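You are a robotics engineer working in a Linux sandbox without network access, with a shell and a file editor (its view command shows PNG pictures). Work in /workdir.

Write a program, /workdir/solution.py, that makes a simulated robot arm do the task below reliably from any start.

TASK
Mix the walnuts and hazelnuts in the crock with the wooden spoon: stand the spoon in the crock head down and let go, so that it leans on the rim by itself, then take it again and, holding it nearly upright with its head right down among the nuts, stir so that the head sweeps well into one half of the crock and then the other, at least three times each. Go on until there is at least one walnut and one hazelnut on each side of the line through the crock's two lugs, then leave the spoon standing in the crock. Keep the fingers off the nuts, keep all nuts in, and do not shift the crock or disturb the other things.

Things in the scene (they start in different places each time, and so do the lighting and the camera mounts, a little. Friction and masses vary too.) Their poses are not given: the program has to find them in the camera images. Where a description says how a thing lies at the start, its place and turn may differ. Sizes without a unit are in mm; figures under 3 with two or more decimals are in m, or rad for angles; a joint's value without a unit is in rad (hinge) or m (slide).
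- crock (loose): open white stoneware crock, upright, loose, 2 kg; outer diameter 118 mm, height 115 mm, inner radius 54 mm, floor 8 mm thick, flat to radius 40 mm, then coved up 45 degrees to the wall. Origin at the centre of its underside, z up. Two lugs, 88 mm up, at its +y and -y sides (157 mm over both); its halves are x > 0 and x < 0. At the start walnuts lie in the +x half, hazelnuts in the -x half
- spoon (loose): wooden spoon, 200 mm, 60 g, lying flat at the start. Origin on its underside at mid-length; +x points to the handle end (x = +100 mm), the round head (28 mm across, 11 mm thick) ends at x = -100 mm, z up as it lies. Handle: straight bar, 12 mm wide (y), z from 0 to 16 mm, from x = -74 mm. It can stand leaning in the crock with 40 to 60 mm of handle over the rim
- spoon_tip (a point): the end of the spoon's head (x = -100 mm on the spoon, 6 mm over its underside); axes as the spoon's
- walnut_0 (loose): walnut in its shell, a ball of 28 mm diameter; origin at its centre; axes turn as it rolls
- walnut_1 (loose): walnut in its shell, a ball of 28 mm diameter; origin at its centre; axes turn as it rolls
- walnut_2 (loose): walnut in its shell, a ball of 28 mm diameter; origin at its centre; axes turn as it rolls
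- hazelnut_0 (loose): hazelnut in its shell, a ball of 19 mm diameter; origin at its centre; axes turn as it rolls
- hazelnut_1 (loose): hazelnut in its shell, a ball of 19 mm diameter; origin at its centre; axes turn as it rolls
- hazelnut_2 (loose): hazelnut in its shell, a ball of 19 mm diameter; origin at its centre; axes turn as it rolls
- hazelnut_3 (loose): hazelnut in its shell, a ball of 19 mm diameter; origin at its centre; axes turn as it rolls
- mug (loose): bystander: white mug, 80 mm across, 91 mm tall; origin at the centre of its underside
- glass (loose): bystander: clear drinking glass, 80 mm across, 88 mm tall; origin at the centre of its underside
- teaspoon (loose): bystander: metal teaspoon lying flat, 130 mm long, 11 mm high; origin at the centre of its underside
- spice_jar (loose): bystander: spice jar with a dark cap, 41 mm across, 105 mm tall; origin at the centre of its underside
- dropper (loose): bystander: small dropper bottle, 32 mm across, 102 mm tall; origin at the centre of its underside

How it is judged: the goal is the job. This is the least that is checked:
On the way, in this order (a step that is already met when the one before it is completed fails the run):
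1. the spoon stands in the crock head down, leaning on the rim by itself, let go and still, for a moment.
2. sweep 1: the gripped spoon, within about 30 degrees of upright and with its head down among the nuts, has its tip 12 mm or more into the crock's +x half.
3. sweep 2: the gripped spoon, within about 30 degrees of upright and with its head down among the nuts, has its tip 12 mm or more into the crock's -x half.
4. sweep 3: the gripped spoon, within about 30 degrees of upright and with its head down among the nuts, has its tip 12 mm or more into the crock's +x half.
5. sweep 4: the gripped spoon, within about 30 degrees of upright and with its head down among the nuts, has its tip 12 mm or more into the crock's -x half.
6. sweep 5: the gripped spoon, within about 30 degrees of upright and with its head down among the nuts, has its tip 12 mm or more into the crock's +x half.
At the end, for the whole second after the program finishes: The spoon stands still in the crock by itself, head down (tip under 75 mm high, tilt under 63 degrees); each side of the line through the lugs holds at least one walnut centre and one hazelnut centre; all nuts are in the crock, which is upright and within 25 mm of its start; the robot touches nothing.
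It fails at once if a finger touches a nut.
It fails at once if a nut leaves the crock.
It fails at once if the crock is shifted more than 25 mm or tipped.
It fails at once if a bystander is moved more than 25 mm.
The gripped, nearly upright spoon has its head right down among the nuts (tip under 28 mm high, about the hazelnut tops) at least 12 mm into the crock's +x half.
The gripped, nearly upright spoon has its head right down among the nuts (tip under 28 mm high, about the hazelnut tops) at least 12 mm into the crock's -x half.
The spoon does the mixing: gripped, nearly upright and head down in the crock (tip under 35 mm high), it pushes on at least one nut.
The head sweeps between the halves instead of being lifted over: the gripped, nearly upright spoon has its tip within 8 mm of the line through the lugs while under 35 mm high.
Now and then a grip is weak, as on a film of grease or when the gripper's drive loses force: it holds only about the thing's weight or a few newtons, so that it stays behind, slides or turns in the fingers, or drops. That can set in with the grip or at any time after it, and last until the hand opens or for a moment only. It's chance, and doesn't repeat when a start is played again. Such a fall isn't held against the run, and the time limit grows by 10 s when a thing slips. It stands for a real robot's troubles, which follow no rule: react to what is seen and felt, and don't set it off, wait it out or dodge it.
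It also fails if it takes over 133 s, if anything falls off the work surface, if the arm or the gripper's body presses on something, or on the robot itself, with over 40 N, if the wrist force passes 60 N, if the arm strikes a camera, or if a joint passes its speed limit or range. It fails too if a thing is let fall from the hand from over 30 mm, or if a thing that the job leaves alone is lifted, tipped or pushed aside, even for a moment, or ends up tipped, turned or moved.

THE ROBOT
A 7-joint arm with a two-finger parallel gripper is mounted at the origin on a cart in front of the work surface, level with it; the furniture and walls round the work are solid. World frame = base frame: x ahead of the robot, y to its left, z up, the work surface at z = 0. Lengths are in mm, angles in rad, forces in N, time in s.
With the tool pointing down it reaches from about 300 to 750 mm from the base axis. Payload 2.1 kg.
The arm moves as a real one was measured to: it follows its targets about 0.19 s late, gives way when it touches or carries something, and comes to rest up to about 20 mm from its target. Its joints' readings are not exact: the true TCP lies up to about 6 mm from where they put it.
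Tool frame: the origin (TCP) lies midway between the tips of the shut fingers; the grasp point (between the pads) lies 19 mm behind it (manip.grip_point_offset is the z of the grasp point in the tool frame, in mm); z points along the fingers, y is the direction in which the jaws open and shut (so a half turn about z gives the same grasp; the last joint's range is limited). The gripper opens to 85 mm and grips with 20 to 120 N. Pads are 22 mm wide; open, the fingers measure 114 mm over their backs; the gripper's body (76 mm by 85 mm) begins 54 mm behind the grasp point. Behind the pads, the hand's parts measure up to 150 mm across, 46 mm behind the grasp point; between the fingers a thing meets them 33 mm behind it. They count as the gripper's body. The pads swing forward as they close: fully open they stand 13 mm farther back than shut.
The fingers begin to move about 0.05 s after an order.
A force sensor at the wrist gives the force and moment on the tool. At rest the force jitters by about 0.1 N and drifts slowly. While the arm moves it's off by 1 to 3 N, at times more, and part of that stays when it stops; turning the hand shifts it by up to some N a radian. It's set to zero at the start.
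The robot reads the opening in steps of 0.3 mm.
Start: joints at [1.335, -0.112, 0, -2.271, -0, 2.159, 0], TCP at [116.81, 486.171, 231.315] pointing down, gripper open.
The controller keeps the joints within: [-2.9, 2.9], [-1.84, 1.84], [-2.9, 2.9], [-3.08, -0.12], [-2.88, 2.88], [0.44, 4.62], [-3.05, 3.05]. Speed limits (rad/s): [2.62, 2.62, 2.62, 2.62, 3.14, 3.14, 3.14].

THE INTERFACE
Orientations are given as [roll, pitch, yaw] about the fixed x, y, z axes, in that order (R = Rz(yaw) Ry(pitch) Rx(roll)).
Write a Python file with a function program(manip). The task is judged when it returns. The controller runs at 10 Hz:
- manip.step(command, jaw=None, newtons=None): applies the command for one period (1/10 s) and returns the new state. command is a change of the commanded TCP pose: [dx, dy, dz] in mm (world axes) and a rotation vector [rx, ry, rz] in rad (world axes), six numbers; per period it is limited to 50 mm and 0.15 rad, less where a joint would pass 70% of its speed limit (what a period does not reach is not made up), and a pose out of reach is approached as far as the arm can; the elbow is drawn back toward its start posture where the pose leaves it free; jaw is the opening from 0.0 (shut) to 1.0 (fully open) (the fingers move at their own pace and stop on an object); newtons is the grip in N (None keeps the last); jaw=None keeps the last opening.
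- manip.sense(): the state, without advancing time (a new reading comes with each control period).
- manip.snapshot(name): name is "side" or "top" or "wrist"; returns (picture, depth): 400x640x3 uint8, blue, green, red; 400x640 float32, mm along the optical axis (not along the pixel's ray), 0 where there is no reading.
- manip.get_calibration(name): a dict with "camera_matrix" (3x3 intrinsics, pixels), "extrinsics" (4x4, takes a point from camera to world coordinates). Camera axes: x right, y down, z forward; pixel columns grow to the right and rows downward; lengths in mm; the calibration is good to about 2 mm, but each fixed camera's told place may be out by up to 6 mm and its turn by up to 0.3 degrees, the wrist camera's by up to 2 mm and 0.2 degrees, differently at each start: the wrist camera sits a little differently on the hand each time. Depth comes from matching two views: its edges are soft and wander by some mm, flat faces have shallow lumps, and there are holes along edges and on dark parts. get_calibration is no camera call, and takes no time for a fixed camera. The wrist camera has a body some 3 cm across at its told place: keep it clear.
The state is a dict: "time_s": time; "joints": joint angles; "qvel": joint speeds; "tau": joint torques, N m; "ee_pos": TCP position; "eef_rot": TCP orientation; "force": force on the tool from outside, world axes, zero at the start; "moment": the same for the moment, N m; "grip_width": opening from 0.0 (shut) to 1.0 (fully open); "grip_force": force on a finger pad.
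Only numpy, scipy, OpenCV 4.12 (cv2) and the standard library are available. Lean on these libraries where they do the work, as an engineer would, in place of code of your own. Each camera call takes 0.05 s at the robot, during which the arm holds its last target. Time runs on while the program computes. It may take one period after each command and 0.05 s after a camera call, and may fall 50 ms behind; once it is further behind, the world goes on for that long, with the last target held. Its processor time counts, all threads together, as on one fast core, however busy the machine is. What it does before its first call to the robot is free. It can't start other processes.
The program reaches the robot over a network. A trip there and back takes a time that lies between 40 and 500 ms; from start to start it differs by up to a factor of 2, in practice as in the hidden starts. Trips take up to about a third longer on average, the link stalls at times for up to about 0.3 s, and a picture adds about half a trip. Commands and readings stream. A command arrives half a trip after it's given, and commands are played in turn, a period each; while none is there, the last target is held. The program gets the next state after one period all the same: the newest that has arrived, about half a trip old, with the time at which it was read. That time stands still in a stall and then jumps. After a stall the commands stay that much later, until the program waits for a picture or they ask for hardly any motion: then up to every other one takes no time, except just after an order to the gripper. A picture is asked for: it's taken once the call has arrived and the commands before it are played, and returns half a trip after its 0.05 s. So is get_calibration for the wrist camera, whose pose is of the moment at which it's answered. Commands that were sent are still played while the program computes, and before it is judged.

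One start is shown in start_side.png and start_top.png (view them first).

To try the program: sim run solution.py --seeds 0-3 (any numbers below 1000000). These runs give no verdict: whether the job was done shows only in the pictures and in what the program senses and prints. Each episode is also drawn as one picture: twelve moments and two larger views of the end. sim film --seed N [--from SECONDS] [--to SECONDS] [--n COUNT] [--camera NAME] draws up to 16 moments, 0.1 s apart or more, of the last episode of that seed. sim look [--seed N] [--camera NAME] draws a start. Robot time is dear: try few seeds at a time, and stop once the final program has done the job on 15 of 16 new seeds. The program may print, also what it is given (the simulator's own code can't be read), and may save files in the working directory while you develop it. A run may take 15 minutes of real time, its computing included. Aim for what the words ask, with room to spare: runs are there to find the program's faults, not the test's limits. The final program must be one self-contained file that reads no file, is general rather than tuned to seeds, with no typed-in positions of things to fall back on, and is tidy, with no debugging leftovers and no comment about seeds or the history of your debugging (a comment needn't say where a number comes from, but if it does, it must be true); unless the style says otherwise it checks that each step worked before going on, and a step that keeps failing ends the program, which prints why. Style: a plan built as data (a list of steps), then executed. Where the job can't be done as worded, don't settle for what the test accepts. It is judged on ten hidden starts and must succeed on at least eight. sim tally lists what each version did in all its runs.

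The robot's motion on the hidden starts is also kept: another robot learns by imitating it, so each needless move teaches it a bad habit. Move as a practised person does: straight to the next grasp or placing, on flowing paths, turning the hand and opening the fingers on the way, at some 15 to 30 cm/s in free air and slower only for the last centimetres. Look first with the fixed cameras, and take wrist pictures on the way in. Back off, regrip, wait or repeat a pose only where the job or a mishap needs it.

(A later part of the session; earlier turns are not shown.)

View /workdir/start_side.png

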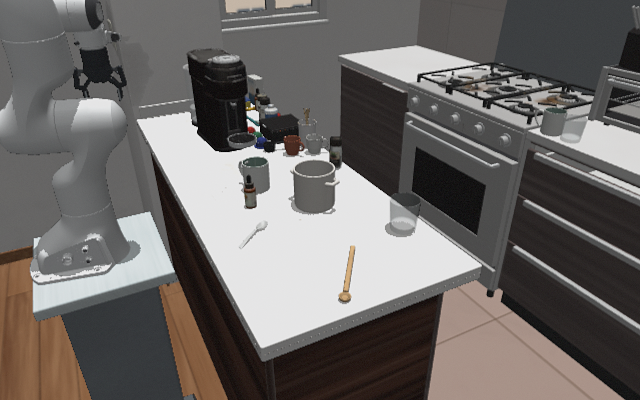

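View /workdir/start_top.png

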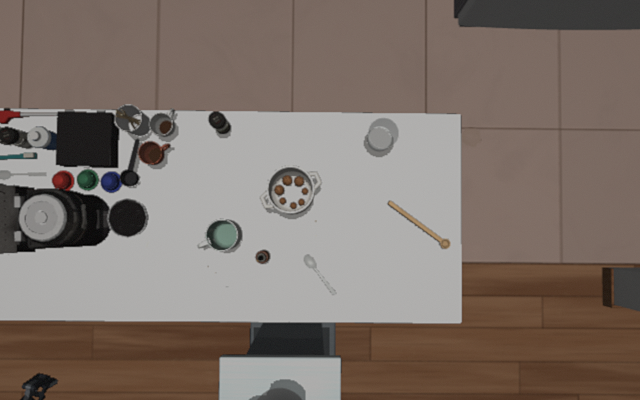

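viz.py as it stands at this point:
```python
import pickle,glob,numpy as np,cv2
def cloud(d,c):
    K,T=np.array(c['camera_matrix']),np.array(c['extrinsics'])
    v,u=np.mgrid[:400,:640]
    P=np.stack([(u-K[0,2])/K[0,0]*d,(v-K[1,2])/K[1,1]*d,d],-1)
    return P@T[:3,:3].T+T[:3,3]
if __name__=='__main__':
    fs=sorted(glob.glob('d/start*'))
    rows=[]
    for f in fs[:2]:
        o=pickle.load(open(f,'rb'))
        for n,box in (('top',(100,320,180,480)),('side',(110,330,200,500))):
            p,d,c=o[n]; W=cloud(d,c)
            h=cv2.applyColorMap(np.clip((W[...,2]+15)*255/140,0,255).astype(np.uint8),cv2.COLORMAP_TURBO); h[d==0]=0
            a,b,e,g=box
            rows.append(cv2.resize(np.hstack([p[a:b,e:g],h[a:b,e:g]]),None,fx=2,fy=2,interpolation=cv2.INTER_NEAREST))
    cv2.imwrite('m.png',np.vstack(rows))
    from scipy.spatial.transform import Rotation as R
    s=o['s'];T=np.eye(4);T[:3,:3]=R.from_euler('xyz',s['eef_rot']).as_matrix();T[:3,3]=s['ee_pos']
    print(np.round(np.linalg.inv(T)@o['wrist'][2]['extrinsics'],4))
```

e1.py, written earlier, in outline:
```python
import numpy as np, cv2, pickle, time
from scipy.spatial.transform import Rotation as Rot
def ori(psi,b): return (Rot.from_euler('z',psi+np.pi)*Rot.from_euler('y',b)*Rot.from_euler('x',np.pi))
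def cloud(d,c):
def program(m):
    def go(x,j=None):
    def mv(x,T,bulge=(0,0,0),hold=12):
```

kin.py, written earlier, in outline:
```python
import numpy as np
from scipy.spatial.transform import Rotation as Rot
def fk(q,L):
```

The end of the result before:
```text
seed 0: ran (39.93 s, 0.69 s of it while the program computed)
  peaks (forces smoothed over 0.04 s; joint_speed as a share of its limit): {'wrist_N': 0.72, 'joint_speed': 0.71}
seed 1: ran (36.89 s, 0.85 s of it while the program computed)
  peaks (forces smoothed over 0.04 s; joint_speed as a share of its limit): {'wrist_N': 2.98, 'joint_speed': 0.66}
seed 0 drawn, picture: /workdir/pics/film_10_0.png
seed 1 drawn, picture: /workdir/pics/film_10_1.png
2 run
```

```bash
cd /workdir; cat > t2.py <<'E'
import pickle,glob,numpy as np,cv2
from viz import cloud
from e1 import ori,Rot
np.set_printoptions(precision=2,suppress=True,linewidth=220)
for j,f in enumerate(sorted(glob.glob('d/e1*'))):
    log,pics=pickle.load(open(f,'rb'))
    for i,(c,s) in enumerate(log):
        if j==0 and (i%3==0) or j==1 and i%8==0: print(i,'%.2f'%s['time_s'],c,'e',(s['ee_pos']-c[:3]).round(1),np.degrees((Rot.from_euler('xyz',s['eef_rot'])*ori(*c[3:]).inv()).as_rotvec()).round(1),'F',s['force'].round(1),s['joints'])
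    rows=[]
    for n,p,d,c,s in pics[1:]:
        W=cloud(d,c)
        h=cv2.applyColorMap(np.clip((W[...,2]+15)*255/140,0,255).astype(np.uint8),cv2.COLORMAP_TURBO); h[d==0]=0
        rows.append(np.hstack([p,h]));t=(abs(W[...,2])<12)&(d>0);print('table',np.percentile(W[t][:,2],[10,50,90]) if t.any() else 0, d[d>0].min())
    cv2.imwrite(f'm{j}.png',cv2.resize(np.hstack([np.vstack(rows[:3]),np.vstack(rows[3:])]),None,fx=.75,fy=.75,interpolation=cv2.INTER_AREA))
E
python3 t2.py
```

View /workdir/m0.png

```text
0 1.22 [117.46 485.56 231.67   4.48   0.  ] e [-1.3 -2.2 -3.2] [-0.4  0.1 -0.1] F [-0.  -0.1  0. ] [ 1.34 -0.11  0.   -2.28  0.    2.16 -0.  ]
3 1.52 [126.64 476.7  236.61   4.5    0.01] e [-10.5   6.6  -8.2] [ 0.1 -0.  -1.2] F [-0.2  0.1 -0.1] [ 1.33 -0.11 -0.   -2.28 -0.    2.16  0.  ]
6 1.82 [145.05 458.02 246.1    4.54   0.03] e [-25.5  23.6 -17.9] [ 1.  -0.1 -3.5] F [-0.4  0.4 -0.1] [ 1.33 -0.11 -0.01 -2.28  0.    2.16 -0.01]
9 2.12 [170.21 430.19 258.05   4.6    0.05] e [-34.5  38.6 -25.1] [ 1.4  0.1 -5.3] F [-0.2  0.5 -0.4] [ 1.32 -0.13 -0.03 -2.28 -0.    2.12 -0.08]
12 2.41 [199.48 393.8  270.15   4.68   0.08] e [-40.   52.7 -24.1] [ 2.   0.3 -6.7] F [0.2 0.2 0.3] [ 1.29 -0.17 -0.06 -2.28 -0.01  2.06 -0.18]
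15 2.72 [230.25 349.44 280.14   4.76   0.12] e [-40.7  62.9 -20.9] [ 2.3  0.4 -7.7] F [0.4 0.1 0.3] [ 1.25 -0.22 -0.1  -2.29 -0.04  2.   -0.31]
18 3.02 [260.18 297.87 286.08   4.86   0.16] e [-39.1  72.7 -15.4] [ 2.6  0.6 -8.5] F [ 0.5  0.7 -0.1] [ 1.21 -0.28 -0.14 -2.32 -0.09  1.94 -0.46]
21 3.32 [287.31 240.09 286.52   4.96   0.21] e [-34.8  81.3  -7.9] [ 2.8  0.9 -9.1] F [ 0.3  1.  -0.2] [ 1.15 -0.34 -0.17 -2.35 -0.15  1.89 -0.61]
24 3.61 [310.18 177.44 280.66   5.07   0.25] e [-29.2  89.8   0.9] [ 2.9  1.3 -9.6] F [ 0.6  1.2 -0.6] [ 1.08 -0.41 -0.2  -2.41 -0.23  1.86 -0.78]
27 3.91 [327.92 111.57 268.37   5.18   0.29] e [-22.1  93.6  10.2] [ 2.7  1.9 -9.8] F [-0.2  1.4  0. ] [ 0.99 -0.49 -0.23 -2.49 -0.33  1.86 -0.95]
30 4.22 [340.24  44.54 250.3    5.28   0.34] e [-16.7  89.7  20.2] [ 1.6  2.8 -9.8] F [0.8 1.  0.4] [ 0.89 -0.59 -0.26 -2.58 -0.44  1.87 -1.14]
33 4.52 [347.4  -21.26 227.79   5.38   0.38] e [-9.7 87.4 26.5] [ 1.5  3.3 -9.5] F [1.3 1.9 0.7] [ 0.75 -0.68 -0.3  -2.7  -0.56  1.94 -1.32]
36 4.82 [350.19 -83.11 202.8    5.46   0.42] e [-4.2 81.2 29.7] [ 1.4  3.4 -8.9] F [0.6 2.  0.1] [ 0.59 -0.76 -0.37 -2.82 -0.7   2.05 -1.51]
39 5.12 [ 349.79 -138.04  177.81    5.54    0.45] e [-1.  71.  29.7] [ 1.2  3.3 -7.9] F [0.6 1.7 0.4] [ 0.45 -0.81 -0.49 -2.92 -0.88  2.19 -1.68]
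42 5.42 [ 347.62 -182.95  155.59    5.6     0.47] e [-0.3 60.1 27.9] [ 1.2  2.6 -6.5] F [ 0.5  1.8 -0.5] [ 0.32 -0.82 -0.66 -2.97 -1.1   2.35 -1.82]
45 5.72 [ 345.14 -214.69  138.98    5.64    0.49] e [-1.2 48.1 23.5] [ 1.4  1.5 -4.8] F [-0.1  2.  -0.2] [ 0.23 -0.77 -0.84 -2.99 -1.3   2.51 -1.91]
48 6.01 [ 343.66 -230.21  130.59    5.66    0.5 ] e [-3.6 33.5 12.7] [ 1.5  1.  -3.4] F [0.8 1.9 1.1] [ 0.2  -0.68 -0.98 -2.96 -1.45  2.65 -1.96]
51 6.32 [ 343.55 -231.3   130.      5.66    0.5 ] e [-6.1 10.6  0.4] [ 0.8  0.6 -1.7] F [-0.5  2.  -0.3] [ 0.2  -0.58 -1.08 -2.92 -1.56  2.77 -1.96]
54 6.62 [ 343.55 -231.3   130.      5.66    0.5 ] e [-5.1  6.  -3.8] [ 0.8  0.6 -0.9] F [0.2 2.3 0.3] [ 0.18 -0.52 -1.08 -2.91 -1.57  2.84 -1.96]
57 6.92 [ 343.55 -231.3   130.      5.66    0.5 ] e [-6.   4.5 -4.8] [ 0.3  0.8 -0.4] F [-0.1  2.6  0.2] [ 0.14 -0.48 -1.04 -2.9  -1.57  2.88 -1.96]
60 7.22 [ 343.55 -231.3   130.      5.66    0.5 ] e [-6.3  4.2 -5.1] [ 0.1  0.9 -0.2] F [0.3 2.8 0.5] [ 0.12 -0.46 -1.03 -2.9  -1.57  2.89 -1.96]
63 8.08 [ 343.55 -231.3   122.72    5.66    0.5 ] e [-6.9  3.6  2. ] [-0.2  1.   0.1] F [0.3 2.2 0.7] [ 0.1  -0.44 -1.   -2.9  -1.57  2.91 -1.96]
66 8.39 [ 343.55 -231.3    95.      5.66    0.5 ] e [-6.3  4.5 28.7] [0.2 0.7 0.1] F [0.3 2.  0.9] [ 0.09 -0.43 -1.   -2.9  -1.58  2.93 -1.95]
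69 8.69 [ 343.55 -231.3    67.28    5.66    0.5 ] e [-8.2  6.3 39.3] [-0.2 -0.6 -0.1] F [-0.2  2.3  0.4] [ 0.14 -0.31 -1.05 -2.84 -1.89  3.03 -1.61]
72 8.99 [ 343.55 -231.3    60.      5.66    0.5 ] e [-8.7  8.1 12.7] [ 0.6  0.4 -0. ] F [-0.1  2.5 -0.1] [ 0.58 -0.22 -1.44 -2.75 -2.21  3.04 -1.23]
75 9.29 [ 343.55 -231.3    60.      5.66    0.5 ] e [-3.3 -0.9  2.7] [-1.   0.9 -0.3] F [0.1 3.1 0.4] [ 0.77 -0.27 -1.62 -2.74 -2.2   2.95 -1.27]
78 9.59 [ 343.55 -231.3    60.      5.66    0.5 ] e [-0.5 -1.2  1.5] [-0.9  0.5 -0.2] F [0.1 2.6 0.5] [ 0.76 -0.38 -1.64 -2.76 -2.14  2.87 -1.4 ]
81 9.89 [ 343.55 -231.3    60.      5.66    0.5 ] e [-0.  -0.3  1.2] [-0.7  0.3 -0.1] F [0.2 2.3 0.5] [ 0.74 -0.46 -1.64 -2.78 -2.12  2.81 -1.47]
84 10.77 [ 344.19 -230.73   61.43    5.66    0.5 ] e [1.  0.4 0.4] [-0.5 -0.3  0.1] F [0.3 2.2 0.4] [ 0.72 -0.55 -1.64 -2.79 -2.1   2.75 -1.54]
87 11.07 [ 353.03 -222.81   80.91    5.62    0.46] e [ -8.1  -7.3 -19.3] [-1.7 -2.   2.4] F [-0.   2.5  0.4] [ 0.72 -0.55 -1.64 -2.79 -2.09  2.75 -1.55]
90 11.37 [ 370.46 -207.22  116.88    5.53    0.38] e [-17.4 -16.6 -42.1] [-2.7 -4.9  5.3] F [0.3 2.4 0.4] [ 0.68 -0.55 -1.55 -2.8  -1.91  2.74 -1.63]
93 11.67 [ 394.14 -186.04  160.63    5.42    0.27] e [-25.5 -24.8 -53.1] [-4.9 -6.1  7.4] F [-0.2  1.1  0.2] [ 0.56 -0.53 -1.29 -2.81 -1.5   2.67 -1.82]
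96 11.97 [ 421.71 -161.37  204.17    5.28    0.14] e [-38.9 -29.  -63.3] [-7.1 -5.4  8.9] F [1.  1.1 0.1] [ 0.55 -0.55 -1.07 -2.76 -1.08  2.49 -1.94]
99 12.27 [ 450.84 -135.3   241.48    5.14    0.01] e [-45.3 -31.5 -54. ] [-7.7 -5.7  9.7] F [ 0.7  2.1 -0.1] [ 0.58 -0.54 -0.95 -2.62 -0.73  2.31 -1.99]
102 12.57 [ 479.2  -109.94  269.24    5.     -0.13] e [-47.6 -30.3 -40.3] [-7.6 -5.   9.6] F [0.9 1.2 0.7] [ 0.62 -0.45 -0.89 -2.45 -0.42  2.16 -2.02]
105 12.87 [504.43 -87.36 286.83   4.88  -0.24] e [-44.  -26.8 -26.6] [-7.4 -3.4  8.6] F [ 1.1  0.4 -0.2] [ 0.63 -0.3  -0.86 -2.27 -0.14  2.04 -2.04]
108 13.17 [524.2  -69.67 295.94   4.78  -0.33] e [-35.7 -19.6 -14.4] [-6.6 -1.9  7.2] F [0.7 1.1 0.6] [ 0.59 -0.16 -0.83 -2.13  0.09  1.94 -2.04]
111 13.47 [536.17 -58.97 299.46   4.72  -0.39] e [-25.  -13.7  -8. ] [-4.7 -1.   5.4] F [ 0.6 -0.3 -0.1] [ 0.51 -0.06 -0.77 -2.04  0.26  1.88 -2.04]
114 13.77 [538.65 -56.74 300.     4.71  -0.4 ] e [-12.1  -5.1  -5.8] [-2.  -0.6  2.5] F [ 0.9 -0.  -0.7] [ 0.42 -0.   -0.7  -1.99  0.36  1.86 -2.02]
117 14.07 [538.65 -56.74 300.     4.71  -0.4 ] e [-6.1 -1.6 -5.6] [-0.9 -0.3  1. ] F [ 0.3 -0.2 -0.3] [ 0.34  0.02 -0.63 -1.98  0.39  1.85 -2.01]
120 14.37 [538.65 -56.74 300.     4.71  -0.4 ] e [-5.7 -1.6 -5.4] [-0.9 -0.3  0.9] F [ 0.3 -0.  -0.6] [ 0.28  0.02 -0.56 -1.97  0.39  1.85 -2.01]
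123 14.67 [538.65 -56.74 300.     4.71  -0.4 ] e [-5.6 -1.5 -5.4] [-0.8 -0.2  0.8] F [ 0.4 -0.  -0.5] [ 0.22  0.02 -0.5  -1.97  0.39  1.85 -2.01]
126 15.54 [538.65 -56.74 298.34   4.71  -0.4 ] e [-5.4 -1.4 -3.9] [-0.7 -0.2  0.8] F [ 0.4 -0.1 -0.6] [ 0.12  0.02 -0.4  -1.97  0.39  1.85 -2.01]
129 15.84 [538.65 -56.74 277.2    4.71  -0.4 ] e [-5.4 -1.2 17.2] [-0.7 -0.2  0.8] F [ 0.2 -0.2 -0.5] [ 0.11  0.02 -0.4  -1.97  0.39  1.85 -2.01]
132 16.14 [538.65 -56.74 241.49   4.71  -0.4 ] e [-6.4 -1.2 44.5] [-0.7  0.7  0.7] F [ 0.  -0.2 -0.3] [ 0.07  0.03 -0.36 -1.97  0.39  1.85 -2.01]
135 16.44 [538.65 -56.74 203.7    4.71  -0.4 ] e [-5.7 -0.5 50.7] [-0.8  1.5  0.1] F [ 0.4  0.2 -0.4] [ 0.04  0.07 -0.32 -2.01  0.41  1.91 -2.02]
138 16.74 [538.65 -56.74 176.32   4.71  -0.4 ] e [-5.9 -0.3 38.7] [-0.7  1.6  0.1] F [ 0.6  0.5 -0.5] [ 0.    0.11 -0.28 -2.06  0.43  1.99 -2.06]
141 17.04 [538.65 -56.74 170.     4.71  -0.4 ] e [-6.3 -0.2 13.1] [-0.7  1.7  0.1] F [ 0.3 -0.3 -0.9] [-0.03  0.15 -0.24 -2.09  0.46  2.05 -2.09]
144 17.34 [538.65 -56.74 170.     4.71  -0.4 ] e [-6.3 -0.3 -0.6] [-0.6  1.8  0.1] F [ 0.4 -0.3 -1.4] [-0.06  0.17 -0.2  -2.1   0.46  2.08 -2.1 ]
147 17.63 [538.65 -56.74 170.     4.71  -0.4 ] e [-5.5 -0.  -0.7] [-0.4  1.6  0.1] F [ 0.5 -0.  -0.5] [-0.09  0.17 -0.18 -2.1   0.46  2.08 -2.1 ]
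150 17.94 [538.65 -56.74 170.     4.71  -0.4 ] e [-5.   0.5 -0.7] [-0.2  1.5  0. ] F [ 0.5  0.  -0.4] [-0.12  0.17 -0.15 -2.1   0.46  2.08 -2.1 ]
153 18.82 [538.65 -55.73 170.     4.71  -0.39] e [-4.2  0.3 -0.5] [ 0.5  1.3 -0. ] F [ 0.2 -0.2 -0.6] [-0.16  0.17 -0.11 -2.1   0.46  2.09 -2.1 ]
156 19.12 [538.65 -42.18 170.     4.71  -0.31] e [ -3.6 -12.9  -0.5] [ 5.4  1.2 -0. ] F [-0.2 -0.7 -0.9] [-0.16  0.17 -0.1  -2.1   0.46  2.09 -2.1 ]
159 19.43 [538.65 -17.3  170.     4.71  -0.15] e [  0.6 -31.6  -4.4] [12.   1.   0.5] F [ 0.8 -0.8 -0.5] [-0.16  0.17 -0.07 -2.11  0.42  2.13 -2.06]
162 19.73 [538.65  13.26 170.     4.71   0.05] e [  2.2 -40.1  -6.1] [15.2  1.6  0.7] F [ 0.3 -0.3 -0.4] [-0.11  0.14 -0.02 -2.15  0.27  2.21 -1.88]
165 20.02 [538.65  43.81 170.     4.71   0.25] e [ -0.2 -38.6  -4.4] [15.3  2.   0.6] F [ 0.2  0.4 -0.4] [-0.02  0.11  0.02 -2.18  0.02  2.25 -1.6 ]
168 20.32 [538.65  68.7  170.     4.71   0.41] e [ -2.  -30.7  -2.5] [13.3  0.8  0.8] F [0.7 0.9 0.2] [ 0.08  0.11  0.06 -2.18 -0.23  2.24 -1.3 ]
171 20.62 [538.65  82.24 170.     4.71   0.49] e [-10.3 -18.9  -1.8] [8.9 0.6 0.8] F [-0.1  0.2  0.1] [ 0.18  0.13  0.08 -2.15 -0.41  2.15 -1.09]
174 20.93 [538.65  83.26 170.     4.71   0.5 ] e [-9.8 -2.2 -2.8] [3.1 0.5 0.7] F [0.4 1.1 0.3] [ 0.25  0.18  0.08 -2.1  -0.5   2.06 -0.97]
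177 21.23 [538.65  83.26 170.     4.71   0.5 ] e [-7.5  3.3 -4.4] [1.5 0.6 0.5] F [ 0.4  1.1 -0.1] [ 0.28  0.21  0.08 -2.07 -0.52  2.04 -0.94]
180 21.52 [538.65  83.26 170.     4.71   0.5 ] e [-6.   0.6 -3.6] [1.3 0.5 0.3] F [0.4 1.1 0.5] [ 0.29  0.21  0.06 -2.07 -0.52  2.04 -0.94]
183 21.82 [538.65  83.26 170.     4.71   0.5 ] e [-5.9  0.5 -3.3] [1.1 0.4 0.3] F [0.4 1.3 0.6] [ 0.31  0.21  0.04 -2.07 -0.52  2.04 -0.94]
186 22.71 [538.65  81.22 170.49   4.71   0.48] e [-5.6  1.7 -3.3] [-0.3  0.3  0.3] F [0.4 1.2 0.3] [ 0.33  0.21  0.01 -2.07 -0.52  2.04 -0.94]
189 23.01 [538.65  72.37 172.59   4.71   0.4 ] e [-5.3  8.8 -5.3] [-5.1  0.3  0.2] F [0.5 1.5 0.7] [ 0.34  0.21  0.01 -2.07 -0.52  2.04 -0.94]
192 23.30 [538.65  60.16 175.5    4.71   0.28] e [-1.9 15.6 -9.1] [-9.7  0.5 -0.6] F [0.4 1.7 0.4] [ 0.33  0.21 -0.02 -2.07 -0.48  2.06 -0.97]
195 23.61 [538.65  48.62 178.25   4.71   0.17] e [ 3.1 15.5 -8.4] [-9.8  0.9 -0.8] F [0.5 0.8 0.5] [ 0.29  0.17 -0.04 -2.09 -0.38  2.12 -1.09]
198 23.91 [538.65  41.79 179.87   4.71   0.11] e [ 2.2  8.4 -6.3] [-6.9  1.2 -0.9] F [0.2 0.6 0.2] [ 0.24  0.13 -0.06 -2.13 -0.26  2.18 -1.22]
201 24.21 [538.65  41.26 180.     4.71   0.1 ] e [ 0.6 -0.2 -4.1] [-2.5  1.3 -0.8] F [0.3 0.1 0.4] [ 0.2   0.11 -0.07 -2.15 -0.16  2.21 -1.33]
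204 24.51 [538.65  41.26 180.     4.71   0.1 ] e [-0.3 -2.2 -3.6] [-1.3  1.3 -0.7] F [ 0.6  0.8 -0. ] [ 0.19  0.1  -0.07 -2.16 -0.14  2.22 -1.35]
207 24.81 [538.65  41.26 180.     4.71   0.1 ] e [-0.5 -2.2 -3.9] [-1.3  1.3 -0.6] F [0.7 0.7 0.1] [ 0.19  0.1  -0.07 -2.16 -0.14  2.22 -1.35]
210 25.11 [538.65  41.26 180.     4.71   0.1 ] e [-0.4 -2.3 -3.9] [-1.3  1.3 -0.6] F [0.6 0.6 0.1] [ 0.19  0.1  -0.07 -2.16 -0.14  2.22 -1.35]
213 25.98 [547.31  39.89 180.     4.71   0.1 ] e [-9.1 -1.1 -4. ] [-1.3  1.3 -0.7] F [ 0.5  0.8 -0.2] [ 0.18  0.1  -0.06 -2.16 -0.14  2.22 -1.35]
216 26.28 [565.28  21.91 180.     4.71   0.1 ] e [-26.4  16.4  -3.8] [-1.3  1.2 -0.6] F [ 0.5  0.8 -0.1] [ 0.18  0.1  -0.06 -2.16 -0.14  2.22 -1.36]
219 26.58 [561.31  -3.2  180.     4.71   0.1 ] e [-11.9  30.3   0.7] [-1.1  0.6 -0.5] F [0.5 1.  0.1] [ 0.16  0.11 -0.06 -2.14 -0.14  2.22 -1.38]
222 26.88 [538.65 -14.74 180.     4.71   0.1 ] e [16.7 17.3 -1. ] [-1.   0.8 -0.6] F [ 0.3  0.6 -0.1] [ 0.12  0.13 -0.07 -2.12 -0.14  2.22 -1.43]
225 27.18 [516.    -3.2  180.     4.71   0.1 ] e [ 32.  -11.4  -4.9] [-1.   1.5 -0.7] F [ 0.5  0.1 -0. ] [ 0.09  0.12 -0.08 -2.14 -0.14  2.23 -1.46]
228 27.48 [512.02  21.91 180.     4.71   0.1 ] e [ 13.5 -34.   -5.7] [-0.7  1.8 -0.4] F [ 0.3 -0.   0. ] [ 0.09  0.06 -0.07 -2.22 -0.14  2.24 -1.46]
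231 27.78 [530.    39.89 180.     4.71   0.1 ] e [-18.4 -30.4  -3. ] [-0.5  1.6  0.6] F [-0.3  0.5  0.2] [ 0.1   0.02 -0.04 -2.26 -0.14  2.24 -1.43]
234 28.08 [555.11  35.91 180.     4.71   0.1 ] e [-41.5  -4.   -1.2] [-0.5  1.   0.8] F [0.2 0.9 0.1] [ 0.12  0.02 -0.02 -2.26 -0.14  2.24 -1.39]
237 28.38 [566.65  13.26 180.     4.71   0.1 ] e [-30.4  23.6   1.5] [-0.5  0.   0.8] F [0.4 0.1 0.2] [ 0.12  0.07 -0.01 -2.19 -0.14  2.24 -1.39]
240 28.68 [555.11  -9.39 180.     4.71   0.1 ] e [ 1.4 31.8 -2. ] [-0.6 -0.2 -0.3] F [ 0.7  1.2 -0.1] [ 0.11  0.12 -0.03 -2.13 -0.14  2.24 -1.4 ]
243 28.98 [530.   -13.37 180.     4.71   0.1 ] e [28.9  9.  -3.2] [-0.7  0.1 -0.6] F [0.6 0.3 0.5] [ 0.08  0.13 -0.04 -2.12 -0.14  2.24 -1.44]
246 29.28 [512.02   4.61 180.     4.71   0.1 ] e [ 31.2 -19.2  -7.1] [-0.7  1.1 -0.8] F [ 0.5  0.6 -0.3] [ 0.07  0.1  -0.05 -2.17 -0.14  2.24 -1.46]
249 29.58 [516.    29.72 180.     4.71   0.1 ] e [  3.2 -36.8  -4.7] [-0.5  1.7  0. ] F [ 0.6 -0.3 -0.2] [ 0.07  0.04 -0.04 -2.24 -0.14  2.24 -1.46]
252 29.88 [538.65  41.26 180.     4.71   0.1 ] e [-27.2 -22.6  -2.8] [-0.5  1.4  0.7] F [ 0.4  0.8 -0.4] [ 0.09  0.02 -0.01 -2.26 -0.14  2.24 -1.42]
255 30.18 [538.65  41.26 180.     4.71   0.1 ] e [-19.2  -5.9   0.6] [-0.5  0.6  0.8] F [-0.2  1.2 -0.1] [ 0.11  0.03  0.01 -2.24 -0.14  2.24 -1.39]
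258 30.48 [538.65  41.26 180.     4.71   0.1 ] e [-8.5 -4.3 -1.3] [-0.4  0.5  0.8] F [ 0.8  0.9 -0.1] [ 0.11  0.06  0.01 -2.21 -0.14  2.24 -1.39]
261 30.78 [538.65  41.26 180.     4.71   0.1 ] e [-7.7 -4.2 -1.8] [-0.4  0.5  0.8] F [0.4 0.8 0.3] [ 0.11  0.06  0.01 -2.21 -0.14  2.24 -1.39]
264 31.08 [538.65  41.26 180.     4.71   0.1 ] e [-7.6 -4.2 -1.7] [-0.4  0.5  0.8] F [0.5 0.8 0. ] [ 0.11  0.06  0.01 -2.21 -0.14  2.24 -1.39]
267 31.38 [541.65  41.26 180.     4.71   0.1 ] e [-10.6  -4.2  -1.7] [-0.4  0.5  0.8] F [0.6 0.3 0.1] [ 0.11  0.06  0.01 -2.21 -0.14  2.24 -1.39]
270 31.68 [541.65  41.26 180.     4.71   0.1 ] e [-8.9 -4.  -1.1] [-0.4  0.4  0.8] F [ 0.4  0.7 -0. ] [ 0.11  0.07  0.01 -2.2  -0.14  2.24 -1.39]
273 31.98 [544.65  41.26 180.     4.71   0.1 ] e [-10.6  -3.9  -1.5] [-0.4  0.4  0.8] F [0.5 0.7 0.1] [ 0.11  0.07  0.01 -2.2  -0.14  2.24 -1.39]
276 32.28 [544.65  41.26 180.     4.71   0.1 ] e [-9.9 -3.8 -1.3] [-0.4  0.3  0.8] F [0.2 0.5 0.1] [ 0.11  0.07  0.01 -2.19 -0.14  2.24 -1.39]
279 32.58 [544.65  41.26 180.     4.71   0.1 ] e [-7.4 -3.5 -1.5] [-0.4  0.3  0.8] F [0.1 0.6 0.4] [ 0.11  0.08  0.01 -2.19 -0.14  2.24 -1.39]
282 32.88 [544.65  44.26 180.     4.71   0.1 ] e [-7.2 -6.5 -1.7] [-0.4  0.3  0.8] F [0.1 0.5 0.3] [ 0.11  0.08  0.01 -2.19 -0.14  2.24 -1.39]
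285 33.18 [544.65  44.26 180.     4.71   0.1 ] e [-7.  -4.1 -1.6] [-0.4  0.2  0.9] F [0.4 0.4 0.5] [ 0.11  0.08  0.01 -2.19 -0.14  2.24 -1.38]
288 33.48 [544.65  47.26 180.     4.71   0.1 ] e [-7.  -6.8 -1.6] [-0.4  0.2  0.9] F [0.2 0.2 0.3] [ 0.11  0.08  0.01 -2.19 -0.14  2.24 -1.38]
291 33.78 [544.65  47.26 180.     4.71   0.1 ] e [-6.9 -5.1 -1.6] [-0.4  0.2  0.9] F [0.5 0.4 0.1] [ 0.11  0.08  0.01 -2.18 -0.14  2.24 -1.38]
294 34.08 [544.65  47.26 183.     4.71   0.1 ] e [-6.9 -3.8 -4.7] [-0.4  0.2  0.9] F [ 0.2  0.5 -0. ] [ 0.12  0.08  0.01 -2.18 -0.14  2.24 -1.38]
297 34.38 [544.65  47.26 183.     4.71   0.1 ] e [-6.4 -3.8 -4.2] [-0.4  0.2  0.9] F [0.2 0.2 0.1] [ 0.12  0.08  0.01 -2.18 -0.14  2.24 -1.38]
300 34.67 [544.65  47.26 183.     4.71   0.1 ] e [-4.9 -3.6 -2.8] [-0.4 -0.   0.9] F [0.2 0.4 0.4] [ 0.12  0.08  0.01 -2.18 -0.14  2.24 -1.38]
303 34.98 [544.65  47.26 186.     4.71   0.1 ] e [-4.9 -3.6 -5.8] [-0.4 -0.   0.9] F [0.3 0.5 0. ] [ 0.12  0.08  0.01 -2.18 -0.14  2.24 -1.38]
306 35.28 [544.65  47.26 186.     4.71   0.1 ] e [-3.6 -3.4 -4.2] [-0.4 -0.1  0.9] F [0.3 0.4 0.2] [ 0.12  0.08  0.01 -2.18 -0.14  2.24 -1.38]
table [0.5  2.03 3.71] 66.02766
table [0.48 2.86 5.29] 66.42521
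table [-2.78  0.55  2.67] 66.28615
table [-0.51  1.45  2.96] 66.09159
table [-3.    2.79  9.19] 66.14039
table [-1.26  2.56  6.32] 64.99768
0 1.23 [117.59 485.62 231.67   4.48   0.  ] e [-1.5 -2.3 -3.2] [-0.4  0.1 -0.1] F [-0.1 -0.2 -0.2] [ 1.33 -0.11  0.   -2.28 -0.    2.16  0.  ]
8 2.02 [170.82 444.64 253.94   4.59   0.04] e [-49.6  36.5 -25.8] [ 1.9 -0.3 -6.4] F [-0.4  0.5 -0.4] [ 1.33 -0.11 -0.01 -2.28  0.    2.16 -0.02]
16 2.83 [270.47 346.17 282.65   4.84   0.13] e [-76.9  78.4 -29.7] [  3.8   0.5 -12.1] F [-0.7  0.5 -0.1] [ 1.25 -0.18 -0.1  -2.28 -0.04  2.03 -0.32]
24 3.63 [366.19 201.98 280.66   5.16   0.25] e [-64.3 112.3  -0.6] [  4.5   1.8 -14.6] F [-1.7 -0.  -1.4] [ 1.1  -0.27 -0.21 -2.29 -0.19  1.9  -0.79]
32 4.43 [427.52  36.3  235.68   5.48   0.37] e [-38.8 119.5  32.5] [  2.7   3.9 -14.9] F [-2.3 -0.1 -0.6] [ 0.87 -0.39 -0.3  -2.44 -0.43  1.98 -1.3 ]
40 5.22 [ 451.62 -109.39  169.95    5.73    0.46] e [-15.1  99.9  44. ] [  1.8   4.  -11.8] F [-1.5 -1.7 -1.1] [ 0.52 -0.46 -0.43 -2.69 -0.74  2.37 -1.76]
48 6.02 [ 455.54 -181.18  130.59    5.84    0.5 ] e [-9.4 46.6 25. ] [ 1.1  2.  -5.6] F [-2.6 -1.4 -0.9] [ 0.14 -0.27 -0.54 -2.78 -0.98  2.91 -2.1 ]
56 6.83 [ 455.57 -182.2   130.      5.84    0.5 ] e [-9.4  2.9 -5.1] [ 0.3  1.3 -1.3] F [-2.9 -1.5 -1.1] [-0.12 -0.09 -0.45 -2.75 -1.03  3.15 -2.22]
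64 8.65 [ 455.57 -182.2   114.88    5.84    0.5 ] e [-6.7  0.8 11.2] [-0.4  1.3 -0.7] F [-2.4 -1.7 -1.3] [-0.32 -0.08 -0.24 -2.75 -0.98  3.16 -2.26]
72 9.45 [ 455.57 -182.2    60.      5.84    0.5 ] e [-15.3   3.5  38.6] [-1.8  0.9  0.6] F [-2.8 -1.8 -0.8] [-0.48  0.03 -0.12 -2.6  -1.82  3.19 -1.48]
80 10.23 [ 455.57 -182.2    60.      5.84    0.5 ] e [-5.2  5.   3.5] [ 0.3  0.4 -0.2] F [-2.8 -1.6 -1.2] [-0.83  0.18  0.28 -2.47 -2.22  3.16 -1.04]
88 12.09 [ 471.35 -176.15   91.5     5.76    0.43] e [-16.4  -2.8 -25.9] [-1.5 -3.5  4.8] F [-2.7 -1.6 -1.2] [-1.01  0.2   0.45 -2.48 -2.16  3.13 -1.13]
96 12.89 [ 540.9  -149.46  204.17    5.39    0.14] e [ -48.7  -21.7 -103.1] [ -9.1 -12.5  18.1] F [-3.1 -1.4 -1.5] [-0.95  0.08  0.51 -2.61 -0.83  3.06 -2.2 ]
104 13.69 [ 622.58 -118.13  282.03    4.96   -0.21] e [-78.5 -27.2 -64.9] [-18.   -8.5  22.5] F [-2.   0.2  0.2] [-0.77  0.02  0.55 -2.19 -0.14  2.31 -2.35]
112 14.49 [ 667.9  -100.74  299.87    4.72   -0.4 ] e [-45.3 -17.8 -30. ] [-11.8  -3.5  12.5] F [-1.1  0.2  0.7] [-0.61  0.32  0.4  -1.64  0.06  1.89 -2.04]
120 15.28 [ 668.59 -100.47  300.      4.71   -0.4 ] e [-12.6  -7.9 -23.8] [-5.  -2.6  3.8] F [-0.8 -0.2  0.8] [-0.54  0.42  0.33 -1.48  0.18  1.82 -1.94]
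128 17.12 [ 668.59 -100.47  286.48    4.71   -0.4 ] e [-10.9  -7.2 -10.5] [-5.  -2.3  3.1] F [-0.9  0.1  0.9] [-0.49  0.42  0.26 -1.47  0.21  1.82 -1.94]
136 17.92 [ 668.59 -100.47  192.8     4.71   -0.4 ] e [-11.9  -6.5  53.1] [-4.5 -1.1  2.8] F [-0.6  0.6  1.1] [-0.47  0.45  0.24 -1.5   0.22  1.85 -1.94]
144 18.73 [ 668.59 -100.47  170.      4.71   -0.4 ] e [-12.4  -5.6 -14.2] [-4.2 -0.9  2.9] F [-1.   0.2  0.5] [-0.44  0.53  0.21 -1.61  0.23  2.03 -2.  ]
152 19.52 [ 668.59 -100.47  170.      4.71   -0.4 ] e [-12.1  -5.6 -19.9] [-4.2 -0.9  2.9] F [-0.7 -0.   1.1] [-0.43  0.54  0.2  -1.61  0.24  2.04 -2.  ]
160 21.34 [668.59 -51.19 170.     4.71  -0.08] e [ -7.3 -49.4 -21.2] [13.2 -1.1  3.5] F [-0.7 -0.7  1.1] [-0.41  0.54  0.18 -1.61  0.24  2.06 -2.  ]
168 22.15 [668.59  24.97 170.     4.71   0.41] e [ -5.  -51.5 -24.3] [16.5  1.3  4.4] F [-1.   0.3 -0.6] [-0.05  0.46  0.06 -1.72 -0.18  2.17 -1.55]
176 22.94 [668.59  39.53 170.     4.71   0.5 ] e [-16.3  -2.3 -23. ] [-0.7  1.4  4.5] F [-1.1  0.5 -1.1] [ 0.29  0.51 -0.07 -1.68 -0.52  2.03 -1.15]
184 23.73 [668.59  39.53 170.     4.71   0.5 ] e [-12.1  -4.5 -21.4] [-2.9  1.1  4.2] F [-1.  -0.5 -1.3] [ 0.34  0.53 -0.12 -1.66 -0.53  2.01 -1.14]
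192 25.59 [668.59  16.43 175.5    4.71   0.28] e [-12.7  14.4 -26.6] [-15.5   0.7   3.5] F [-0.6 -0.2 -1.2] [ 0.36  0.53 -0.15 -1.66 -0.51  2.01 -1.14]
200 26.38 [668.59  -2.47 180.     4.71   0.1 ] e [ -3.8  -0.2 -25. ] [-11.    0.4   2.7] F [-1.  -0.9 -0.8] [ 0.22  0.48 -0.14 -1.7  -0.27  2.13 -1.38]
208 27.18 [668.59  -2.47 180.     4.71   0.1 ] e [ -6.1  -7.6 -22.9] [-5.4  0.4  3.1] F [-0.7  0.  -0.5] [ 0.14  0.45 -0.11 -1.72 -0.18  2.15 -1.48]
216 29.07 [695.22 -21.82 180.     4.71   0.1 ] e [-32.8  12.  -23.1] [-5.3  0.4  3.1] F [-0.5 -0.1 -0.4] [ 0.14  0.45 -0.1  -1.72 -0.18  2.15 -1.48]
224 29.87 [652.13 -53.13 180.     4.71   0.1 ] e [ 27.5   4.9 -20.1] [-5.  -0.3  3.1] F [-0.9 -0.  -0.8] [ 0.08  0.49 -0.1  -1.66 -0.17  2.15 -1.55]
232 30.67 [668.59  -2.47 180.     4.71   0.1 ] e [-27.1 -51.3 -22.8] [-4.1  0.7  3.8] F [-1.  -0.3  0. ] [ 0.06  0.39 -0.1  -1.81 -0.17  2.2  -1.57]
240 31.47 [685.05 -53.13 180.     4.71   0.1 ] e [-28.4  45.2 -17.4] [-3.7 -0.9  4.4] F [-1.6  0.6  0.1] [ 0.11  0.41 -0.07 -1.77 -0.17  2.19 -1.51]
248 32.27 [641.96 -21.82 180.     4.71   0.1 ] e [ 34.8 -39.3 -23.7] [-4.5 -0.2  2.9] F [-0.4 -0.5 -0.5] [ 0.04  0.48 -0.09 -1.67 -0.17  2.16 -1.56]
256 33.07 [668.59  -2.47 180.     4.71   0.1 ] e [-31.7 -19.4 -22.6] [-3.5  0.5  4.2] F [-0.5  0.3 -0.2] [ 0.09  0.37 -0.07 -1.83 -0.17  2.2  -1.53]
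264 33.87 [668.59  -2.47 180.     4.71   0.1 ] e [-12.3  -4.6 -21.2] [-3.5 -0.8  4.5] F [-1.   0.1 -0.3] [ 0.1   0.41 -0.07 -1.77 -0.17  2.2  -1.51]
272 34.67 [671.59  -2.47 180.     4.71   0.1 ] e [-14.1  -4.7 -20.4] [-3.5 -0.8  4.4] F [-0.7  0.3  0. ] [ 0.1   0.41 -0.07 -1.77 -0.17  2.19 -1.51]
280 35.45 [674.59   0.53 180.     4.71   0.1 ] e [-13.3  -7.7 -20.2] [-3.6 -0.8  4.4] F [-1.  -0.  -0.2] [ 0.1   0.42 -0.07 -1.75 -0.17  2.19 -1.51]
288 36.27 [674.59   3.53 180.     4.71   0.1 ] e [-12.1  -9.3 -20.6] [-3.6 -0.8  4.5] F [-0.9  0.1 -0.1] [ 0.1   0.43 -0.07 -1.75 -0.17  2.19 -1.51]
296 37.08 [674.59   3.53 183.     4.71   0.1 ] e [-12.1  -5.9 -23.6] [-3.6 -0.8  4.5] F [-0.7 -0.1 -0.3] [ 0.11  0.43 -0.07 -1.75 -0.17  2.18 -1.51]
304 37.88 [674.59   3.53 186.     4.71   0.1 ] e [-11.3  -6.  -24.4] [-3.7 -0.8  4.5] F [-0.8 -0.1 -0.4] [ 0.11  0.43 -0.07 -1.74 -0.17  2.18 -1.51]
table [-1.05  1.88  4.21] 66.55191
table [-1.26  1.08  3.33] 67.054855
table [-2.55  0.87  3.11] 66.80346
table [-0.73  1.89  3.67] 66.72021
table [-4.6   0.19  6.64] 66.88126
table [-3.1   0.77  5.42] 66.82546
```

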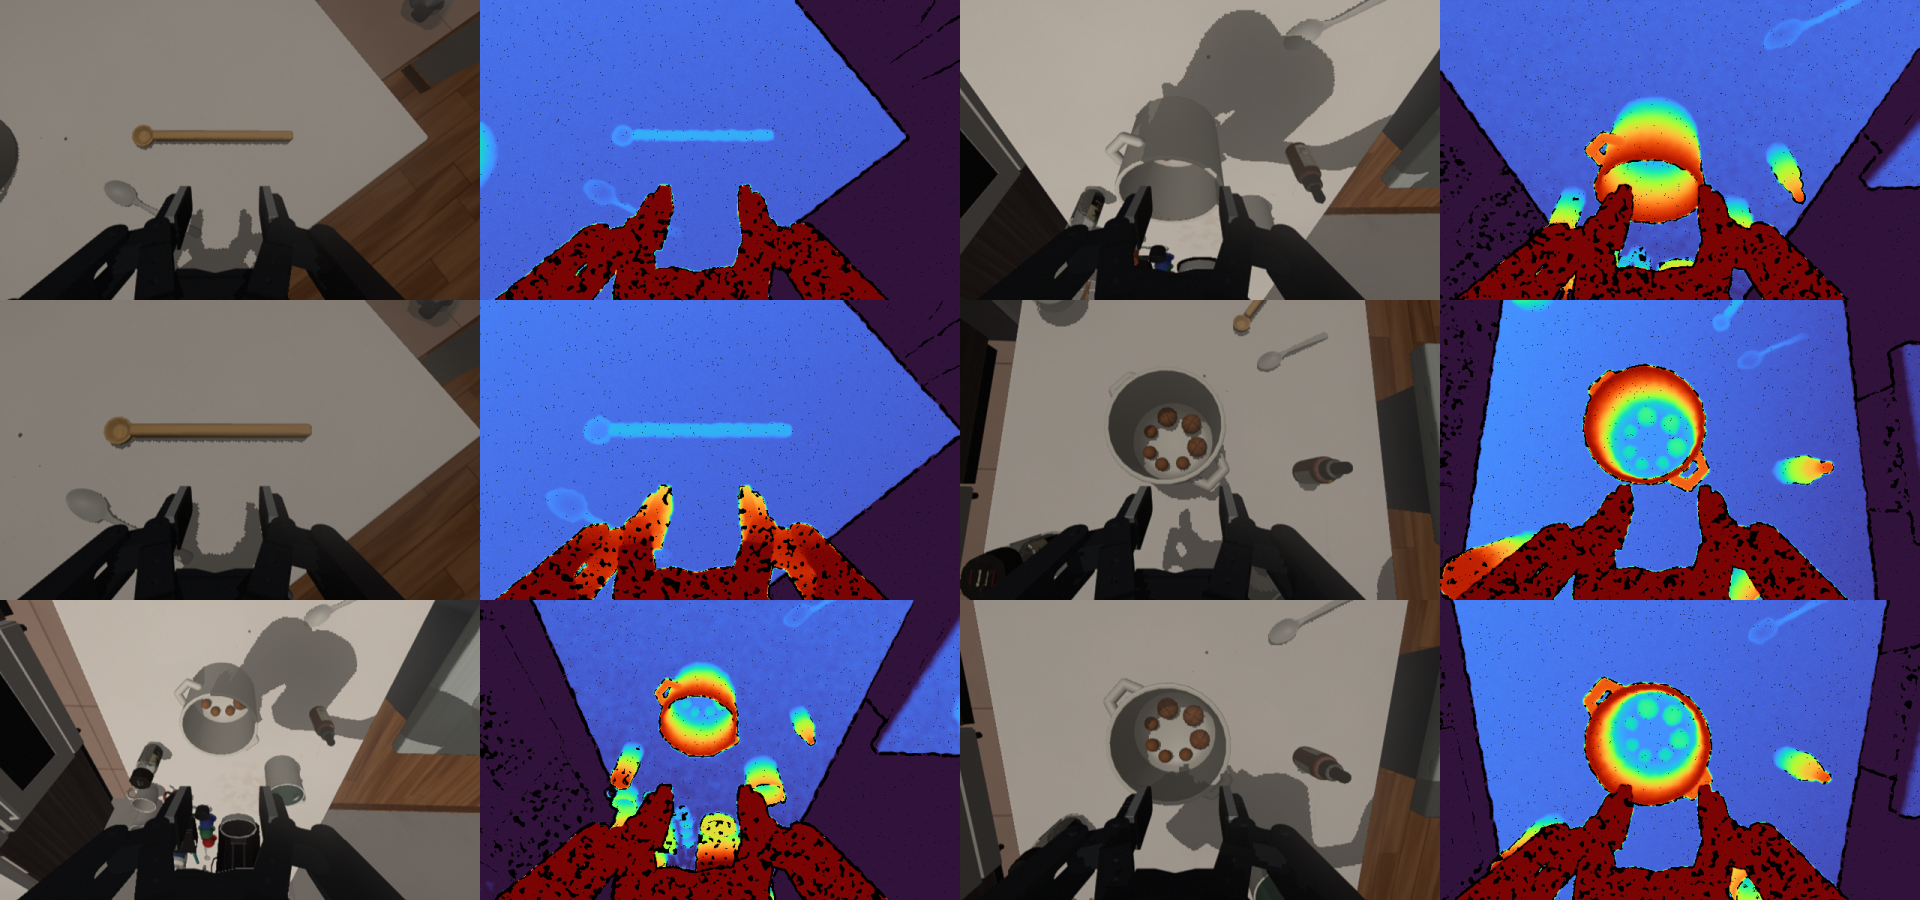

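```bash
cd /workdir; cat > t3.py <<'E'
import pickle,glob,numpy as np
from kin import *
from e1 import ori
from scipy.optimize import minimize
np.set_printoptions(precision=3,suppress=True,linewidth=220)
L=280.4
logs=[pickle.load(open(f,'rb'))[0] for f in sorted(glob.glob('d/e1*'))]
def sim(log,k,lam,w,it=3):
    q=Q0.copy()[None];out=[]
    for c,s in log:
        Rt=ori(*c[3:]).as_matrix()
        for i in range(it):
            p,R,J=fk(q,L);e=np.c_[(c[:3]-p)/1000,Rot.from_matrix(Rt@R.transpose(0,2,1)).as_rotvec()]
            Jp=J.transpose(0,2,1)@np.linalg.inv(J@J.transpose(0,2,1)+lam*np.eye(6))
            n=k/it*(Q0-q)*w;q=q+(Jp@(e-(J@n[...,None])[...,0])[...,None])[...,0]+n
        out.append(q[0])
    return np.array(out)
for w in ([0,0,1,0,0,0,0],[0,1,1,1,0,0,0],[0,1,1,1,1,1,0],[0,0,1,0,1,0,0]):
  for k in (.04,.06,.08,.1,.15):
    r=[]
    for log,d,N in zip(logs,(4,6),(300,70)):
        Q=sim(log[:N],k,1e-4,np.array(w));M=np.array([s['joints'] for c,s in log[:N]])
        r.append(np.sqrt(((Q[:-d]-M[d:])**2).mean()))
    print(w,k,np.array(r))
log=logs[0];Q=sim(log,.08,1e-4,np.array([0,0,1,0,0,0,0]));M=np.array([s['joints'] for c,s in log])
for i in range(0,300,8):print(i,Q[i],M[i+4]-Q[i])
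print(abs(np.diff(sim(logs[1],.08,1e-4,np.array([0,0,1,0,0,0,0])),axis=0)).max(0)*10)
E
python3 t3.py
```

```text
[0, 0, 1, 0, 0, 0, 0] 0.04 [0.072 0.157]
[0, 0, 1, 0, 0, 0, 0] 0.06 [0.091 0.1  ]
[0, 0, 1, 0, 0, 0, 0] 0.08 [1.579 0.058]
[0, 0, 1, 0, 0, 0, 0] 0.1 [0.254 0.027]
[0, 0, 1, 0, 0, 0, 0] 0.15 [0.297 0.042]
[0, 1, 1, 1, 0, 0, 0] 0.04 [1.538 0.149]
[0, 1, 1, 1, 0, 0, 0] 0.06 [1.556 0.094]
[0, 1, 1, 1, 0, 0, 0] 0.08 [1.582 0.053]
[0, 1, 1, 1, 0, 0, 0] 0.1 [0.265 0.025]
[0, 1, 1, 1, 0, 0, 0] 0.15 [0.299 0.043]
[0, 1, 1, 1, 1, 1, 0] 0.04 [0.077 0.092]
[0, 1, 1, 1, 1, 1, 0] 0.06 [0.28  0.027]
[0, 1, 1, 1, 1, 1, 0] 0.08 [0.542 0.037]
[0, 1, 1, 1, 1, 1, 0] 0.1 [0.535 0.078]
[0, 1, 1, 1, 1, 1, 0] 0.15 [0.526 0.164]
[0, 0, 1, 0, 1, 0, 0] 0.04 [0.077 0.086]
[0, 0, 1, 0, 1, 0, 0] 0.06 [0.289 0.022]
[0, 0, 1, 0, 1, 0, 0] 0.08 [0.539 0.052]
[0, 0, 1, 0, 1, 0, 0] 0.1 [0.535 0.1  ]
[0, 0, 1, 0, 1, 0, 0] 0.15 [0.528 0.202]
0 [ 1.334 -0.113 -0.001 -2.271 -0.     2.158 -0.003] [ 0.001  0.001  0.001 -0.006  0.     0.001  0.003]
8 [ 1.285 -0.197 -0.058 -2.293 -0.023  2.054 -0.197] [ 0.006  0.03  -0.002  0.012  0.01   0.009  0.019]
16 [ 1.169 -0.353 -0.158 -2.356 -0.141  1.895 -0.578] [ 0.001  0.032 -0.001  0.015  0.009  0.006  0.017]
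24 [ 0.99  -0.574 -0.268 -2.542 -0.39   1.857 -1.022] [-0.031  0.047  0.026  0.023  0.027 -0.001  0.005]
32 [ 0.681 -0.837 -0.449 -2.838 -0.775  2.028 -1.485] [-0.086  0.074  0.082  0.02   0.078  0.027 -0.028]
40 [ 0.256 -0.789 -0.796 -2.984 -1.261  2.477 -1.903] [-0.002 -0.008  0.015 -0.003  0.022 -0.023  0.014]
48 [ 0.049 -0.408 -0.942 -2.891 -1.535  2.962 -1.964] [ 0.15  -0.15  -0.146 -0.024 -0.03  -0.167  0.002]
56 [-0.167 -0.32  -0.729 -2.893 -1.477  3.073 -1.983] [ 0.292 -0.142 -0.296 -0.01  -0.089 -0.18   0.021]
64 [-0.359 -0.185 -0.531 -2.811 -1.779  3.185 -1.638] [ 0.452 -0.177 -0.47  -0.062  0.039 -0.189 -0.132]
72 [ 0.278  0.076 -0.799 -2.589 -3.316  3.144  0.289] [ 0.493 -0.384 -0.833 -0.158  1.137 -0.218 -1.608]
80 [ 0.108  0.067 -0.654 -2.585 -3.238  3.146  0.182] [ 0.612 -0.614 -0.982 -0.208  1.142 -0.399 -1.724]
88 [ 0.82   0.117 -1.409 -2.503 -2.821  3.339 -0.173] [-0.225 -0.652  0.026 -0.307  1.173 -0.627 -1.582]
96 [ 0.678  0.391 -1.199 -1.967 -2.773  4.073  0.322] [-0.078 -0.911  0.273 -0.599  2.148 -1.819 -2.328]
104 [ 0.205  0.611 -0.79  -1.367 -2.566  4.63   0.752] [ 0.383 -0.774 -0.04  -0.762  2.655 -2.687 -2.788]
112 [-0.016  0.695 -0.521 -1.125 -2.464  4.736  1.052] [ 0.383 -0.683 -0.129 -0.853  2.852 -2.884 -3.065]
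120 [-0.102  0.674 -0.363 -1.111 -2.553  4.71   1.107] [ 0.3   -0.658 -0.12  -0.862  2.945 -2.86  -3.113]
128 [-0.162  0.663 -0.25  -1.142 -2.617  4.661  1.126] [ 0.237 -0.632 -0.109 -0.832  3.01  -2.81  -3.131]
136 [-0.217  0.702 -0.16  -1.313 -2.646  4.454  1.052] [ 0.196 -0.565 -0.092 -0.771  3.096 -2.42  -3.131]
144 [-0.249  0.722 -0.112 -1.335 -2.668  4.407  1.048] [ 0.148 -0.553 -0.055 -0.767  3.131 -2.323 -3.148]
152 [-0.268  0.721 -0.081 -1.333 -2.688  4.402  1.06 ] [ 0.107 -0.552 -0.023 -0.769  3.151 -2.313 -3.161]
160 [ 0.035  0.606 -0.15  -1.435 -2.955  4.262  1.399] [-0.084 -0.493  0.155 -0.738  3.065 -2.014 -3.099]
168 [ 0.485  0.753 -0.244 -1.29  -3.376  4.386  1.956] [-0.281 -0.606  0.326 -0.844  2.931 -2.267 -2.991]
176 [ 0.51   0.817 -0.195 -1.218 -3.476  4.459  2.052] [-0.219 -0.609  0.251 -0.848  2.961 -2.423 -2.991]
184 [ 0.481  0.813 -0.142 -1.22  -3.514  4.465  2.074] [-0.146 -0.605  0.154 -0.846  2.998 -2.429 -3.014]
192 [ 0.296  0.673 -0.048 -1.347 -3.399  4.348  1.931] [-0.023 -0.516 -0.001 -0.757  3.063 -2.203 -3.063]
200 [ 0.127  0.608  0.013 -1.401 -3.258  4.291  1.757] [ 0.062 -0.508 -0.083 -0.76   3.117 -2.074 -3.111]
208 [ 0.129  0.608  0.009 -1.401 -3.256  4.291  1.755] [ 0.053 -0.508 -0.074 -0.761  3.115 -2.073 -3.11 ]
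216 [ 0.09   0.705  0.006 -1.237 -3.252  4.353  1.705] [ 0.052 -0.585 -0.069 -0.889  3.115 -2.132 -3.103]
224 [ 0.046  0.534 -0.003 -1.518 -3.252  4.237  1.665] [ 0.045 -0.473 -0.067 -0.699  3.116 -1.998 -3.122]
232 [ 0.128  0.608  0.011 -1.401 -3.257  4.291  1.756] [-0.005 -0.561 -0.023 -0.818  3.12  -2.047 -3.144]
240 [ 0.039  0.655  0.001 -1.321 -3.251  4.314  1.654] [ 0.032 -0.526 -0.05  -0.81   3.115 -2.07  -3.104]
248 [ 0.102  0.508  0.006 -1.563 -3.258  4.226  1.733] [-0.013 -0.49  -0.015 -0.702  3.121 -1.982 -3.149]
256 [ 0.129  0.608  0.01  -1.401 -3.256  4.291  1.756] [-0.023 -0.544 -0.004 -0.805  3.12  -2.046 -3.143]
264 [ 0.13   0.608  0.007 -1.4   -3.255  4.291  1.754] [-0.025 -0.544 -0.001 -0.805  3.118 -2.046 -3.142]
272 [ 0.131  0.619  0.005 -1.382 -3.253  4.298  1.752] [-0.025 -0.547  0.    -0.812  3.117 -2.053 -3.139]
280 [ 0.136  0.632  0.005 -1.361 -3.252  4.307  1.755] [-0.027 -0.553  0.001 -0.825  3.116 -2.062 -3.14 ]
288 [ 0.142  0.633  0.004 -1.358 -3.252  4.308  1.76 ] [-0.026 -0.553  0.002 -0.826  3.115 -2.063 -3.139]
296 [ 0.142  0.631  0.003 -1.354 -3.251  4.314  1.759] [-0.026 -0.55   0.003 -0.825  3.114 -2.07  -3.137]
[2.868 0.672 2.894 1.293 6.07  1.086 5.818]
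```

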